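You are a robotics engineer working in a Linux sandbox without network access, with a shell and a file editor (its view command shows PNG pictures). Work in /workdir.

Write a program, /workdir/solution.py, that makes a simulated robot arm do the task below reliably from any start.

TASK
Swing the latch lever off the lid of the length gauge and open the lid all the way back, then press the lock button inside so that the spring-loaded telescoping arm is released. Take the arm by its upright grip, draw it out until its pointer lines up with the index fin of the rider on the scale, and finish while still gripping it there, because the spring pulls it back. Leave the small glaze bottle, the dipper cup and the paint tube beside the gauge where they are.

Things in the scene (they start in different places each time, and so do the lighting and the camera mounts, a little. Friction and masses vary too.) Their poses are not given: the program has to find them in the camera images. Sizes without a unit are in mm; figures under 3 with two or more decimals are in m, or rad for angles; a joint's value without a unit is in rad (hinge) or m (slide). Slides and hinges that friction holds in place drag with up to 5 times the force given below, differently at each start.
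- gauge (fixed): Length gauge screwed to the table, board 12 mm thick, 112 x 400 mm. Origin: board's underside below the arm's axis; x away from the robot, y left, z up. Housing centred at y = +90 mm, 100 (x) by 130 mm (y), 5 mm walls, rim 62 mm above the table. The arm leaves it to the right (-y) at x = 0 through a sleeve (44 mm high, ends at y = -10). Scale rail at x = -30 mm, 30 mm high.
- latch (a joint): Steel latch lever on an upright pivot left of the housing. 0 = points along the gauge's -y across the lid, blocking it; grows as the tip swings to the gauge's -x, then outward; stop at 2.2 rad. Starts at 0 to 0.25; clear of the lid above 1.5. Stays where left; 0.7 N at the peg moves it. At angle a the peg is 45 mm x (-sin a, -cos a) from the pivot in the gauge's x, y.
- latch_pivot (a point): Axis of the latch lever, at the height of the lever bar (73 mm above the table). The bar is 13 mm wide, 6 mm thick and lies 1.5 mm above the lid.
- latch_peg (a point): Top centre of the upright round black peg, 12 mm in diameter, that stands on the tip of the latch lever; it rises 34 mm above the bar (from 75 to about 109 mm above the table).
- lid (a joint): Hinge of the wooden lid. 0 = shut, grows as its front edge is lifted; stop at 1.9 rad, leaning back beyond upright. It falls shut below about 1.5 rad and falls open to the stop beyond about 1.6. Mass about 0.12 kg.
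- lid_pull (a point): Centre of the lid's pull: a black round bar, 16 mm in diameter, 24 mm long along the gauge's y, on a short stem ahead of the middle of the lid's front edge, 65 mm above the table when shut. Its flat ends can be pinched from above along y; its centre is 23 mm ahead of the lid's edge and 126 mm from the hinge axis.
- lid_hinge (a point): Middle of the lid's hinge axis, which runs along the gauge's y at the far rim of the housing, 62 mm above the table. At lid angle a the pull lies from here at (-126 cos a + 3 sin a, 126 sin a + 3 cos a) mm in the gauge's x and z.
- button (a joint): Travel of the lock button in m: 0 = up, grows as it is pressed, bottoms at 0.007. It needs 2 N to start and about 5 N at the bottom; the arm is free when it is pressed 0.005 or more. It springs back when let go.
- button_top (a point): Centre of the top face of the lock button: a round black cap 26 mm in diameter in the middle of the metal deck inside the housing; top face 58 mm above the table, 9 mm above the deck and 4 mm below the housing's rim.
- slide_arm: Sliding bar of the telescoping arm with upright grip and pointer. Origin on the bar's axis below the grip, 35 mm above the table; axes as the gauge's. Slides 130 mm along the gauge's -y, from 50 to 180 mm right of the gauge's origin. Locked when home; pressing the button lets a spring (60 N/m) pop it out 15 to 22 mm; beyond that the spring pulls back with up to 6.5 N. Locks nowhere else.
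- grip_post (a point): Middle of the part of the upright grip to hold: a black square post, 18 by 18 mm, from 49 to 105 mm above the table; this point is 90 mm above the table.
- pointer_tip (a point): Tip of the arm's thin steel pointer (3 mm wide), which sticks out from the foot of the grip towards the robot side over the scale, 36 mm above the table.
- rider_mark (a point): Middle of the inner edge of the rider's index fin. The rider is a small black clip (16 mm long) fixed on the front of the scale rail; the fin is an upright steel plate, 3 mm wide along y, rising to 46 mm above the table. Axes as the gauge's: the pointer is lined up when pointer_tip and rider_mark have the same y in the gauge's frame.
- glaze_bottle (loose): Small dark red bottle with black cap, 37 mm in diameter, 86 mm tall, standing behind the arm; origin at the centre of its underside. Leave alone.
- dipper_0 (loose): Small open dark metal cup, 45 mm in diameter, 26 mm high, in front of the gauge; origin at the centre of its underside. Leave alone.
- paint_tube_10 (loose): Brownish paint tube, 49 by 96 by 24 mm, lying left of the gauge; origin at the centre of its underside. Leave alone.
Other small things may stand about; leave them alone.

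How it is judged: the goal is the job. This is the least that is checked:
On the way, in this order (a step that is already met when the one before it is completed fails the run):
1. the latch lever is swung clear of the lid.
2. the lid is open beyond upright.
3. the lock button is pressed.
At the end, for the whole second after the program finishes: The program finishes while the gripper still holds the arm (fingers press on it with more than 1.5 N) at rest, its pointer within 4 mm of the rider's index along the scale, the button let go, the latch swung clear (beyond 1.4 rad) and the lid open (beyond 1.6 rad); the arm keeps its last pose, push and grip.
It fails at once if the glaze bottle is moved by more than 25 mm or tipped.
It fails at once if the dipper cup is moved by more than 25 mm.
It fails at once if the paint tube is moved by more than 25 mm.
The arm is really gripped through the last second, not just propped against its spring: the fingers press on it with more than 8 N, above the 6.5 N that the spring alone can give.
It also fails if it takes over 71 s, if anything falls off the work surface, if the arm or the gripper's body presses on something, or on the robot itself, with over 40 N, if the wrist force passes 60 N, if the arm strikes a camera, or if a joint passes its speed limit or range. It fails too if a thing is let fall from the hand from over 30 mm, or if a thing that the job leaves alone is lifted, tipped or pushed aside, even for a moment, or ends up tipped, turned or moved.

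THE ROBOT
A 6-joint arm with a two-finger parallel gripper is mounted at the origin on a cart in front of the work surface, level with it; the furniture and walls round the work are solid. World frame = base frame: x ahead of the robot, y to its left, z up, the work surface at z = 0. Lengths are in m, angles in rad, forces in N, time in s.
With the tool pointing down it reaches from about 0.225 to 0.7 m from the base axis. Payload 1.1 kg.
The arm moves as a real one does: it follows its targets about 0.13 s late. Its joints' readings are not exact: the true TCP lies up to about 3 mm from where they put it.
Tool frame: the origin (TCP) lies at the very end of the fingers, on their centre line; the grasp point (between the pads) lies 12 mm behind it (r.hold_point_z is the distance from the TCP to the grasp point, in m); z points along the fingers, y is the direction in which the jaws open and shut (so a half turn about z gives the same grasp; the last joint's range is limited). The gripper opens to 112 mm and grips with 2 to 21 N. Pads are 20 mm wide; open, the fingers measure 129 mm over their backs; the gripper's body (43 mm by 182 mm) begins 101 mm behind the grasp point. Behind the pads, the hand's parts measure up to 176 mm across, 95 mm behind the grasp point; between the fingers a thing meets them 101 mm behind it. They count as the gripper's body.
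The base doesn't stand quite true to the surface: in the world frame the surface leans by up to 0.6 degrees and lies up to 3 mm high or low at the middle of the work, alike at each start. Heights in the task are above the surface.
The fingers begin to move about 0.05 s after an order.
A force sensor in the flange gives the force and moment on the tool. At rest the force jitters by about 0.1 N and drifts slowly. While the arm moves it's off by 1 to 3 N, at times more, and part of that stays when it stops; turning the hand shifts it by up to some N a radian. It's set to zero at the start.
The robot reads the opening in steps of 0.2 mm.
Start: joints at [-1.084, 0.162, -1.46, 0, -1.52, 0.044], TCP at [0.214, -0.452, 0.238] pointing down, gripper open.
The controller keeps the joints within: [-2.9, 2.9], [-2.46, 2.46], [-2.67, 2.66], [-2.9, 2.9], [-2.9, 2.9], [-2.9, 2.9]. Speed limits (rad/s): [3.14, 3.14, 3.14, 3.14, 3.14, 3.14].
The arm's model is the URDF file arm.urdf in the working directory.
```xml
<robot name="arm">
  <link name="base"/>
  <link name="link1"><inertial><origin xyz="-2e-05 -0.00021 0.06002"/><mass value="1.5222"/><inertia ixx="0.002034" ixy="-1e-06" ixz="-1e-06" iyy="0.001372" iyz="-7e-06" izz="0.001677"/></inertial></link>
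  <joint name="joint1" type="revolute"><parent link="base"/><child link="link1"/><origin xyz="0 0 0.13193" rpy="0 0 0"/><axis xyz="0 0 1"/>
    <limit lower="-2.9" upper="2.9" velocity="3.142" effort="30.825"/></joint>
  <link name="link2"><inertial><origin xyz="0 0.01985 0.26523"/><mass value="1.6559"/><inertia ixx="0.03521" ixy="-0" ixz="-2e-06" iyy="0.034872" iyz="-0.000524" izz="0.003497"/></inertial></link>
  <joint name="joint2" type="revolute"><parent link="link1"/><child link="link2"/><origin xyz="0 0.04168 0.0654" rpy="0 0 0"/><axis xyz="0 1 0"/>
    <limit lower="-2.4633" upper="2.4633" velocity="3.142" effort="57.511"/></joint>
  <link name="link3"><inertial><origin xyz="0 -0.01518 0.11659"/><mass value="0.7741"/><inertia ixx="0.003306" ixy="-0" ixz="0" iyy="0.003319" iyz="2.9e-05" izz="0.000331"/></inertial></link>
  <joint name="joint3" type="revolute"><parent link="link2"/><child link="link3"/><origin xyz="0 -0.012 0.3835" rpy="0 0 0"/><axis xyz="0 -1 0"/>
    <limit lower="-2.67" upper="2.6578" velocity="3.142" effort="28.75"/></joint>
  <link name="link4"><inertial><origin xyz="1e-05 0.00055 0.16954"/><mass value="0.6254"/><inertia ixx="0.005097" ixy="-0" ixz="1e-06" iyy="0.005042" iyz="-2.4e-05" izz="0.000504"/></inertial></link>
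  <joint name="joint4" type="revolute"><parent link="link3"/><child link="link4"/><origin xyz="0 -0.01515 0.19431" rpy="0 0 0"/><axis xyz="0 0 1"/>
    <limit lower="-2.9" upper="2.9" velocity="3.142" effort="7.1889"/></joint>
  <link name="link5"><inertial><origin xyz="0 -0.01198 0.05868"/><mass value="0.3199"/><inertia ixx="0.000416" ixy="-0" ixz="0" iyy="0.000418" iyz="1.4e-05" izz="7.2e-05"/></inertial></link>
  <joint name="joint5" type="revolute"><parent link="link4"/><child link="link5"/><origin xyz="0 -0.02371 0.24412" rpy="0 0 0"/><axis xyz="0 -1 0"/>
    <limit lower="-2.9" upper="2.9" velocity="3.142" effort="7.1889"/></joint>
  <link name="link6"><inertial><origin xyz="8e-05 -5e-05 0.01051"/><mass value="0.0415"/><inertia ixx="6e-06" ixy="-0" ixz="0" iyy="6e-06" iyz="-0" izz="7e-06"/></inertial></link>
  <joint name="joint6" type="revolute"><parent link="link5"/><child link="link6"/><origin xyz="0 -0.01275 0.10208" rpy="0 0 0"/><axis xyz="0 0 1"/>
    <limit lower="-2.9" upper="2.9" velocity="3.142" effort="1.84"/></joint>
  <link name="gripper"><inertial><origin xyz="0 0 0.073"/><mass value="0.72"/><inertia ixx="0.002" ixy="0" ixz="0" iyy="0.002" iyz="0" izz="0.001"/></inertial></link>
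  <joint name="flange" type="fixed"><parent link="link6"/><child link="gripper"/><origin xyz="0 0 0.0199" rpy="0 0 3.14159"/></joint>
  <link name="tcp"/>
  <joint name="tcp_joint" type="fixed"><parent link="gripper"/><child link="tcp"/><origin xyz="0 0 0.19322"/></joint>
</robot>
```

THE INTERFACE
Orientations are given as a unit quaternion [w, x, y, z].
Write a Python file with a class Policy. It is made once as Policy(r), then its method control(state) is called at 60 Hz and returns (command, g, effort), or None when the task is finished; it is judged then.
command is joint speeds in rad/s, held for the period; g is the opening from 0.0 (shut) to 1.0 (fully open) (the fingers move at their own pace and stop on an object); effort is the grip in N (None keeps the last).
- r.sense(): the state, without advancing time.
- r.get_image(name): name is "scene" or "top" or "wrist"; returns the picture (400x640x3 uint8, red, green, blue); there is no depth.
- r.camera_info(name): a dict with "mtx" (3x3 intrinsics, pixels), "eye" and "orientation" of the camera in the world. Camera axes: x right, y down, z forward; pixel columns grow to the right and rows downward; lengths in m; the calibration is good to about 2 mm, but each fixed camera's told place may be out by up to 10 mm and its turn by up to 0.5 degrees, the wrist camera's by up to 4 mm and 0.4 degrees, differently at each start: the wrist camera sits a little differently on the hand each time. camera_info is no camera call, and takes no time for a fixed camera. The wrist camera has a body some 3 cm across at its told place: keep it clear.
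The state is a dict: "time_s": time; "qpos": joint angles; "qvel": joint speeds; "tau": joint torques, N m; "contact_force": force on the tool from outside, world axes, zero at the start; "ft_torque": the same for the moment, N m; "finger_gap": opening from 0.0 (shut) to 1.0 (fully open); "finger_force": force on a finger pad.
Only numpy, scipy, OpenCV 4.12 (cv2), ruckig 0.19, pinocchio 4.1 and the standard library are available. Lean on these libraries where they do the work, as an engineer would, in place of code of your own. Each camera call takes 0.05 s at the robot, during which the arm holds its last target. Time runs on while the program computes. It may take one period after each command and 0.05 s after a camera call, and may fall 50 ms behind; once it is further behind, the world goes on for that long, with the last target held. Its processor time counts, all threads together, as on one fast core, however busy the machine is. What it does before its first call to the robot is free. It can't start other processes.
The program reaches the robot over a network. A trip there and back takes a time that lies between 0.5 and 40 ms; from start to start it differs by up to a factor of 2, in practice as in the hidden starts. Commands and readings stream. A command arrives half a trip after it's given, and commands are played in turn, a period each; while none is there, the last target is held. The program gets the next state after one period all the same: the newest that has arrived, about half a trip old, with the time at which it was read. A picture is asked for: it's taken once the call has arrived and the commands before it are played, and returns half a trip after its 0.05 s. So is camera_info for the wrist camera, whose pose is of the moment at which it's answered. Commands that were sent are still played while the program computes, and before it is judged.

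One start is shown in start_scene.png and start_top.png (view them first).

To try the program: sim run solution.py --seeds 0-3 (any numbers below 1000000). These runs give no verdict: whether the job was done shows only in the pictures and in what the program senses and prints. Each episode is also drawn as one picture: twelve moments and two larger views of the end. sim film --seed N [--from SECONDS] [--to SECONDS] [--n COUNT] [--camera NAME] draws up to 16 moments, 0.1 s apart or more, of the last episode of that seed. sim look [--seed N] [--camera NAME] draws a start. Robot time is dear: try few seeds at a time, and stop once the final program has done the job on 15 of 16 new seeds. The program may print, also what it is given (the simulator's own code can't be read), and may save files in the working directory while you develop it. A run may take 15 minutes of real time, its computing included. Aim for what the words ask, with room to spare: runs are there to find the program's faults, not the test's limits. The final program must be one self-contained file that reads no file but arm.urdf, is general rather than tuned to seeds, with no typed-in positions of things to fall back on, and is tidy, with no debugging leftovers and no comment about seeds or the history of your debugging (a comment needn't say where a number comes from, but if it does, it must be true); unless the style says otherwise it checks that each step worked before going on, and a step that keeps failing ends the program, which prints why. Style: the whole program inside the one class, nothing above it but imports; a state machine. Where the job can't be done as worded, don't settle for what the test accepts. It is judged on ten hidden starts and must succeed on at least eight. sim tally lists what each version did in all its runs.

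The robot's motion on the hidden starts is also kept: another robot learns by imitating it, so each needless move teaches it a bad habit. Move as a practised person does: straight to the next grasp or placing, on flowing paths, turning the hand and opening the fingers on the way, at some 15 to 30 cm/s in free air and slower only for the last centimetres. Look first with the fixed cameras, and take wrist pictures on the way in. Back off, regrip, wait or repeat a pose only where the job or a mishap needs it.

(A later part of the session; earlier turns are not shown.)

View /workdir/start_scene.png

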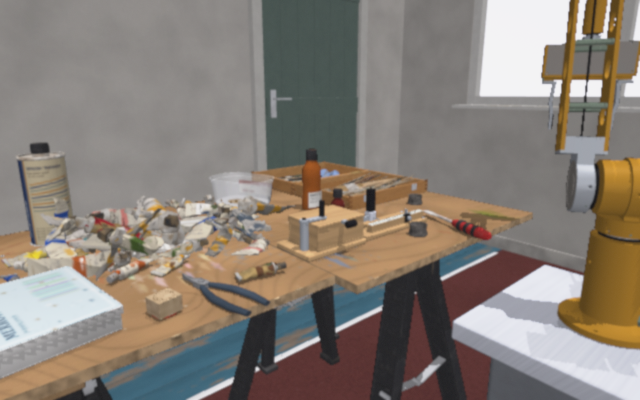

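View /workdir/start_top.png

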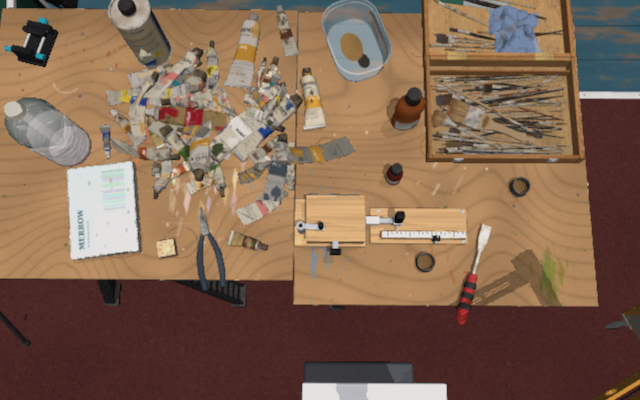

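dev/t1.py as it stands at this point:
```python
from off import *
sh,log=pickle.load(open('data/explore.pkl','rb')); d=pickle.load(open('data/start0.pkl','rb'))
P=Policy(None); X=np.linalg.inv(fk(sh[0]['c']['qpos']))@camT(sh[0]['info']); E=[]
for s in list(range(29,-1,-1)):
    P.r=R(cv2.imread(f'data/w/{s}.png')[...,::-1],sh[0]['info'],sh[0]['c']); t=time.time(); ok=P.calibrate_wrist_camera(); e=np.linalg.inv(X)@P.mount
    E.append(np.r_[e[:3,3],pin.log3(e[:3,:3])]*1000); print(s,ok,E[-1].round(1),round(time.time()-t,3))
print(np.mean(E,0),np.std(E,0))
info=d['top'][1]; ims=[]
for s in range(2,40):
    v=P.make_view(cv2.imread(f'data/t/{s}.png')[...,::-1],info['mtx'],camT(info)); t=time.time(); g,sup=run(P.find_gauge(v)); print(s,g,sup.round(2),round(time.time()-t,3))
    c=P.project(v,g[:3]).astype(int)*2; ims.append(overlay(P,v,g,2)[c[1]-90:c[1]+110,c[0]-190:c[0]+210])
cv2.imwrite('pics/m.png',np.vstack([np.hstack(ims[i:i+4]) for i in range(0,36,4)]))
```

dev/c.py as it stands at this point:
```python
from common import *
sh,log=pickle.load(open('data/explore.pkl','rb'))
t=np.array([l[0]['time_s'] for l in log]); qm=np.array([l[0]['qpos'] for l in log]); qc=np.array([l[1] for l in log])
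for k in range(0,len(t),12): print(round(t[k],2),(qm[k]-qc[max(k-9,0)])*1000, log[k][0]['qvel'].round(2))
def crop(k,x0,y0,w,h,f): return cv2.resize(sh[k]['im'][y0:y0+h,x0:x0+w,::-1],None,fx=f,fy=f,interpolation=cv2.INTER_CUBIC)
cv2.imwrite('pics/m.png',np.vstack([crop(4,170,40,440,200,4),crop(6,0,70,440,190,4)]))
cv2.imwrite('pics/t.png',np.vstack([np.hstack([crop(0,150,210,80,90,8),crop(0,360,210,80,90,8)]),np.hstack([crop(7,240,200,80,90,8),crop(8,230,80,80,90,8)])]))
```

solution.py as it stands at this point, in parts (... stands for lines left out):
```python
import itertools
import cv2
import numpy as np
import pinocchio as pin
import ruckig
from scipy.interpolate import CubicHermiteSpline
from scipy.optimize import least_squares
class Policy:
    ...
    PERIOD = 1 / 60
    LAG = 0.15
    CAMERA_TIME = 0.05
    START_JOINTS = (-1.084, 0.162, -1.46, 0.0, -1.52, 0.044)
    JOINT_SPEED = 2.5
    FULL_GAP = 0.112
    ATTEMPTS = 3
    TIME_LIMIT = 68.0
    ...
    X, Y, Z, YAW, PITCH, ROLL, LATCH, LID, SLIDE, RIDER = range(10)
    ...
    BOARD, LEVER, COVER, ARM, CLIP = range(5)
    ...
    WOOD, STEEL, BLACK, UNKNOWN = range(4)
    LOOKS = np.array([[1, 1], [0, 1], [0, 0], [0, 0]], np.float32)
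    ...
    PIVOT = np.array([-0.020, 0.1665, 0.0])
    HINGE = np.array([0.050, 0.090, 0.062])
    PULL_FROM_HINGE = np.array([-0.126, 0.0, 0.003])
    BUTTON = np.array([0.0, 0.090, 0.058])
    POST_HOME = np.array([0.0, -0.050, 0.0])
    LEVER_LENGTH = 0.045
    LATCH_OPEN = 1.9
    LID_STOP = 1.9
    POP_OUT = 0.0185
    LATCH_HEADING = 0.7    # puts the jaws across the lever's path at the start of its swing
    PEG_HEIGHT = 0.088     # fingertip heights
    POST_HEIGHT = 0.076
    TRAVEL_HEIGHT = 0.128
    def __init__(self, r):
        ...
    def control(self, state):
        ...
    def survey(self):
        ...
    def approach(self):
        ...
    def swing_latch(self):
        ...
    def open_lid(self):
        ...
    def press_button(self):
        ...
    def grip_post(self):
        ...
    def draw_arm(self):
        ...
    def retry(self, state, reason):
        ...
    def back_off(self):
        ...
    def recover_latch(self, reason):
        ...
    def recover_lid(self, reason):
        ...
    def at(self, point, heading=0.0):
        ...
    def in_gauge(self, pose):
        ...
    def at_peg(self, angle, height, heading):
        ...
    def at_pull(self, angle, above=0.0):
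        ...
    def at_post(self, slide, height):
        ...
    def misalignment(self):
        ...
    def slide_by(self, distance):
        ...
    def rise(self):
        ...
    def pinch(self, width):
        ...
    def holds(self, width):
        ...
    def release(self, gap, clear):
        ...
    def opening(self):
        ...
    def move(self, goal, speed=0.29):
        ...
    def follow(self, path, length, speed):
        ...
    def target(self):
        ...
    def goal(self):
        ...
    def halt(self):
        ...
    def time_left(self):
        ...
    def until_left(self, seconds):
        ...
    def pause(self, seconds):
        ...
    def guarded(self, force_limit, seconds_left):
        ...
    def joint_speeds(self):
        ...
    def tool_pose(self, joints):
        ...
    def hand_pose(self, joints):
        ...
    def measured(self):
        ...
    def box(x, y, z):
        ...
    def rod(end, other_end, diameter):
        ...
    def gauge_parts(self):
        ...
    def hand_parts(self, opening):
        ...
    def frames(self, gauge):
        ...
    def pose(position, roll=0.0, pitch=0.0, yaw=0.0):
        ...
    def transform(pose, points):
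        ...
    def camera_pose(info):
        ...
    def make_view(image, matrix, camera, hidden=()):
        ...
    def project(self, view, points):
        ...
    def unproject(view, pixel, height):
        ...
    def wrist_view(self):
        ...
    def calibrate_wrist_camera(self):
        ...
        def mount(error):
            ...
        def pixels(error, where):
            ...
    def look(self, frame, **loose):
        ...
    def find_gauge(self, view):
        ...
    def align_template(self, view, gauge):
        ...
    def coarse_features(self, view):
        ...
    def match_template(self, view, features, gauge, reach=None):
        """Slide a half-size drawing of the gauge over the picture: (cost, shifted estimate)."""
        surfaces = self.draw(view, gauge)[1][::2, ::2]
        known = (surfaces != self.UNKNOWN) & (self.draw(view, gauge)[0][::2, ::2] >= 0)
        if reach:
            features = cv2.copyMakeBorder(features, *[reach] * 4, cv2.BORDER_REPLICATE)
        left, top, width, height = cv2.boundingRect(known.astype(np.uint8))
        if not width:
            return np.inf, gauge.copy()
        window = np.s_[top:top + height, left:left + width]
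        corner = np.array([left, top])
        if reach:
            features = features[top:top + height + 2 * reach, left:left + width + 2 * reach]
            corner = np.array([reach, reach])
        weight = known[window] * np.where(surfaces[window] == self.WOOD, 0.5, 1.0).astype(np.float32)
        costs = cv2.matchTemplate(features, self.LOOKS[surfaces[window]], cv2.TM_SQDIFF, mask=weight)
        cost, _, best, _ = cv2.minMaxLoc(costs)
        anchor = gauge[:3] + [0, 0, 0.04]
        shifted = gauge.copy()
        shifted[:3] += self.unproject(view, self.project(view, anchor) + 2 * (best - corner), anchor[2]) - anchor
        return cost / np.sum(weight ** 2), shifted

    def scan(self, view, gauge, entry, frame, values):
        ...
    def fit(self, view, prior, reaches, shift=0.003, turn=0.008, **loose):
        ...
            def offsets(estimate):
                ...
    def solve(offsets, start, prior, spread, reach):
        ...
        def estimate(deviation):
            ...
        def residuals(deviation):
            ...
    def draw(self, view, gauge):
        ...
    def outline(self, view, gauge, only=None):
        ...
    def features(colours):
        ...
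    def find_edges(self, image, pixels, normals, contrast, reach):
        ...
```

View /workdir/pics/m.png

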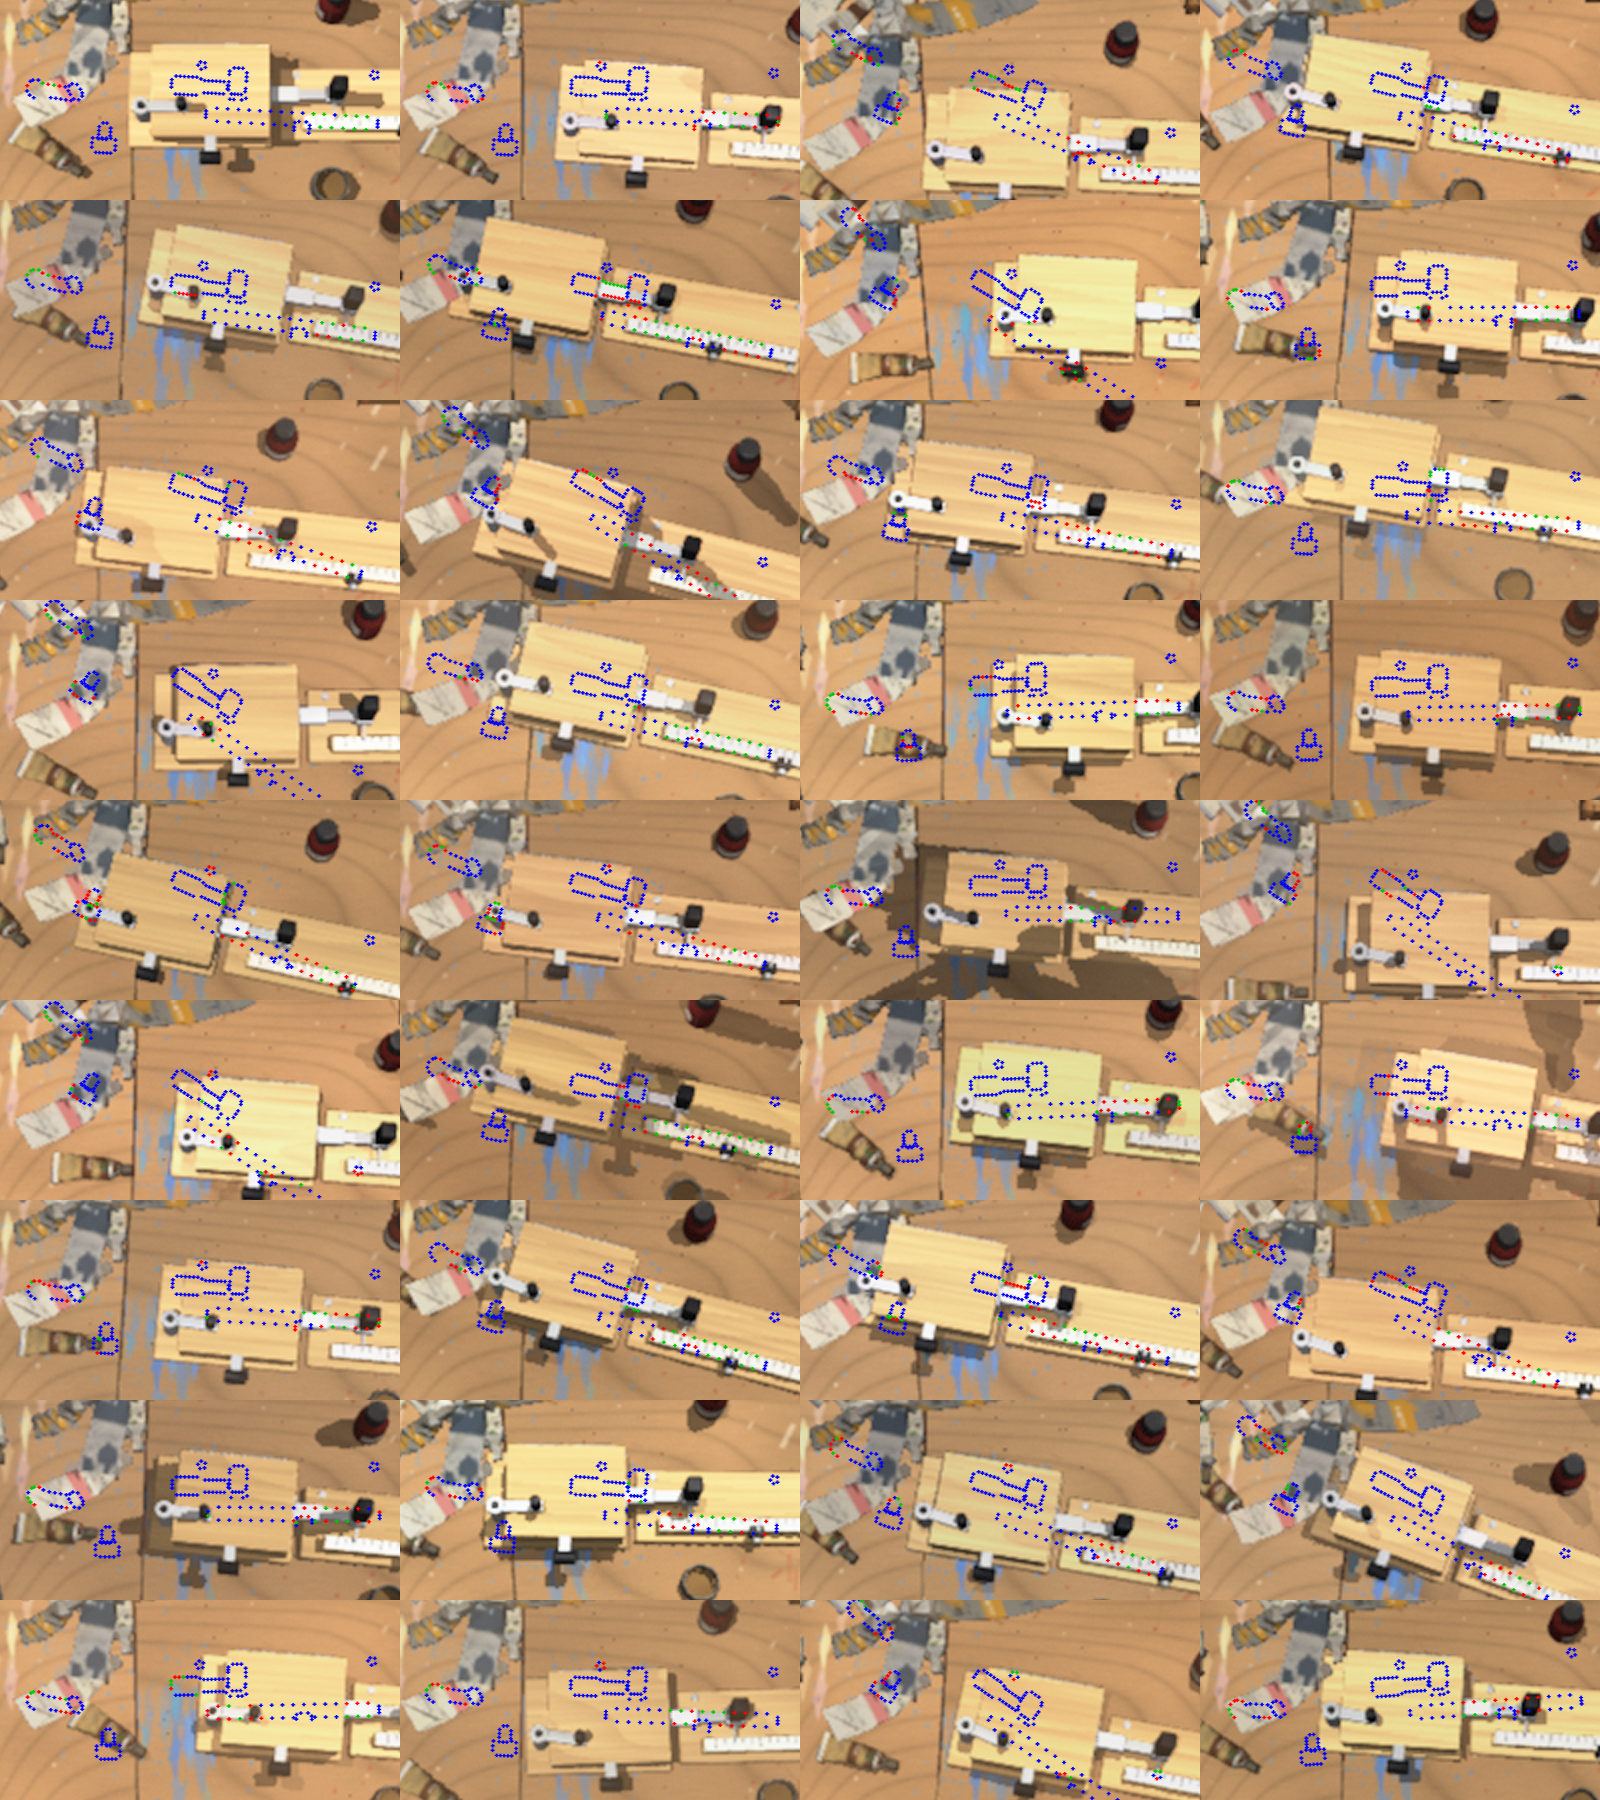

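```bash
cd /workdir; python - <<'E'
s=open('solution.py').read()
s=s.replace("""        surfaces = self.draw(view, gauge)[1][::2, ::2]
        known = (surfaces != self.UNKNOWN) & (self.draw(view, gauge)[0][::2, ::2] >= 0)
""","""        numbers, surfaces = (drawing[::2, ::2] for drawing in self.draw(view, gauge)[:2])
        known = (surfaces != self.UNKNOWN) & (numbers > 0)
""")
open('solution.py','w').write(s)
E
python dev/t1.py | tail -38; python -c "
import cv2,numpy as np
cv2.imwrite('pics/t.png',np.vstack([np.hstack([cv2.imread(f'data/w/{5*j+i}.png')[190:310,130:450] for i in range(5)]) for j in range(6)]))"
```

View /workdir/pics/m.png

View /workdir/pics/t.png

```text
2 [ 0.5106  0.0031 -0.0015 -0.0244 -0.0005  0.0041  0.0431  0.      0.     -0.125 ] [0.87 0.88 0.88 0.81 0.17] 0.305
3 [ 0.4854 -0.0452 -0.0007 -0.0921 -0.0007 -0.0002  0.0081  0.      0.     -0.125 ] [0.86 0.93 1.   0.82 0.14] 0.298
4 [ 0.4639  0.0087 -0.0009 -0.0684  0.0009  0.001   0.1168  0.      0.     -0.125 ] [0.97 1.   0.92 0.97 0.  ] 0.305
5 [ 0.5044  0.0535 -0.0012 -0.1753 -0.0004  0.0008  0.1349  0.      0.     -0.125 ] [0.81 0.6  0.69 0.97 0.  ] 0.301
6 [ 0.5048 -0.0162 -0.0016 -0.1983 -0.0002  0.0023  0.1721  0.      0.     -0.125 ] [0.86 0.96 0.85 0.83 0.67] 0.313
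7 [ 0.5124  0.0877 -0.0006 -0.2104 -0.0013  0.0047  0.0596  0.      0.     -0.125 ] [0.93 0.65 1.   0.94 0.14] 0.307
8 [ 0.4947 -0.0684 -0.0011 -0.076   0.0007  0.0009  0.0392  0.      0.     -0.125 ] [0.81 1.   0.96 0.79 0.5 ] 0.278
9 [ 0.4981 -0.0461 -0.0015 -0.1304  0.0009  0.0026  0.0885  0.      0.     -0.125 ] [0.79 1.   0.96 0.71 0.  ] 0.283
10 [ 0.482   0.044  -0.0016 -0.1343 -0.0007  0.0026  0.192   0.      0.     -0.125 ] [0.83 0.88 0.62 0.89 0.  ] 0.251
11 [ 0.4551  0.0477 -0.0008 -0.2904  0.0018  0.0014  0.0958  0.      0.     -0.125 ] [0.92 0.77 0.96 0.97 0.  ] 0.226
12 [ 0.4963  0.0444 -0.0018 -0.1482 -0.0001  0.0031  0.0849  0.      0.     -0.125 ] [0.79 0.96 0.85 0.85 0.  ] 0.218
13 [ 0.5279  0.051  -0.0004 -0.1947 -0.0016 -0.0008  0.0879  0.      0.     -0.125 ] [0.97 0.65 0.76 1.   0.12] 0.215
14 [ 0.4906 -0.0206 -0.0009 -0.0237  0.0021 -0.0001  0.1154  0.      0.     -0.125 ] [0.98 0.96 0.95 0.94 0.33] 0.23
15 [ 0.5091  0.0379 -0.0003 -0.2425  0.0012  0.0009  0.0375  0.      0.     -0.125 ] [0.95 0.76 0.64 0.94 0.  ] 0.22
16 [ 0.4975 -0.061  -0.0013 -0.0465 -0.0005  0.0016  0.1714  0.      0.     -0.125 ] [0.81 1.   1.   0.79 0.67] 0.287
17 [ 0.4946 -0.0265  0.     -0.1001 -0.0011  0.0003  0.1727  0.      0.     -0.125 ] [0.97 1.   0.77 0.92 0.  ] 0.315
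18 [ 0.475   0.0605 -0.0015 -0.2381  0.0007  0.001   0.0912  0.      0.     -0.125 ] [0.8  0.85 0.92 0.83 0.71] 0.334
19 [ 0.4895  0.052  -0.0018 -0.1435  0.0001  0.0029  0.1199  0.      0.     -0.125 ] [0.81 0.88 0.85 0.88 0.  ] 0.304
20 [ 0.4891  0.0108 -0.0016 -0.1106 -0.0002  0.0037  0.1004  0.      0.     -0.125 ] [0.84 0.92 0.81 0.97 0.  ] 0.334
21 [ 0.4569 -0.0219 -0.0008 -0.0564  0.0003  0.0013  0.2005  0.      0.     -0.125 ] [0.75 0.93 0.92 0.58 0.  ] 0.33
22 [ 0.4696 -0.0475 -0.0015 -0.1004 -0.0003  0.0027  0.1119  0.      0.     -0.125 ] [0.78 1.   0.92 0.72 0.  ] 0.241
23 [ 0.516   0.0599 -0.0015 -0.2397  0.0001  0.0014  0.1347  0.      0.     -0.125 ] [0.66 0.72 0.92 0.91 0.17] 0.219
24 [ 0.4976 -0.0241 -0.0008 -0.134  -0.0018  0.0007  0.1799  0.      0.     -0.125 ] [0.98 0.96 0.92 0.88 0.  ] 0.271
25 [ 0.4828 -0.0626 -0.0015 -0.2002  0.0001  0.0033  0.0947  0.      0.     -0.125 ] [0.75 0.85 0.52 0.75 0.  ] 0.24
26 [ 0.4825 -0.0322 -0.0012 -0.118   0.0005  0.0016  0.0727  0.      0.     -0.125 ] [0.83 0.92 0.92 0.74 0.17] 0.242
27 [ 0.5011  0.0626 -0.0012 -0.2867 -0.0004  0.0012  0.1269  0.      0.     -0.125 ] [0.83 0.58 0.46 0.94 0.  ] 0.244
28 [ 0.5102  0.0837 -0.0012 -0.2089  0.0009  0.0017  0.0355  0.      0.     -0.125 ] [0.95 0.65 1.   1.   0.  ] 0.266
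29 [ 0.4664  0.0422 -0.0017 -0.1221 -0.0004  0.0026  0.215   0.      0.     -0.125 ] [0.85 1.   1.   0.91 0.  ] 0.245
30 [ 0.492  -0.0144 -0.0017 -0.1252  0.0005  0.0037  0.081   0.      0.     -0.125 ] [0.76 1.   0.96 0.78 0.  ] 0.295
31 [ 0.5077  0.0378 -0.002  -0.0366  0.0007  0.0034  0.0155  0.      0.     -0.125 ] [0.9  0.81 0.73 0.91 0.83] 0.252
32 [ 0.4771  0.0251 -0.0014 -0.1922 -0.0003  0.002   0.1449  0.      0.     -0.125 ] [0.82 0.89 0.85 0.91 0.17] 0.315
33 [ 0.4689  0.0272 -0.0019 -0.3795  0.0002  0.0029  0.1205  0.      0.     -0.125 ] [0.9  0.79 0.84 0.97 0.  ] 0.258
34 [ 0.4983 -0.0683 -0.001  -0.0953 -0.0016  0.0023  0.0751  0.      0.     -0.125 ] [0.93 0.85 0.58 0.94 0.  ] 0.28
35 [ 0.4841 -0.0001 -0.0009  0.0044 -0.0003  0.0019  0.1708  0.      0.     -0.125 ] [0.78 0.96 0.8  0.89 0.  ] 0.281
36 [ 0.463  -0.0241 -0.0017 -0.2167  0.0017  0.0029  0.2194  0.      0.     -0.125 ] [0.88 1.   0.76 0.94 0.17] 0.275
37 [ 0.4906  0.0225 -0.0013 -0.0868 -0.0003  0.0018  0.1225  0.      0.     -0.125 ] [0.8  0.96 0.77 0.8  0.38] 0.249
38 [ 0.4634 -0.0411 -0.0009 -0.1938  0.0024  0.0009  0.1289  0.      0.     -0.125 ] [0.88 0.92 0.76 0.97 0.  ] 0.236
39 [ 0.5082 -0.0023 -0.002  -0.1828 -0.0004  0.0032  0.2025  0.      0.     -0.125 ] [1.   1.   0.77 0.97 0.17] 0.318
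```

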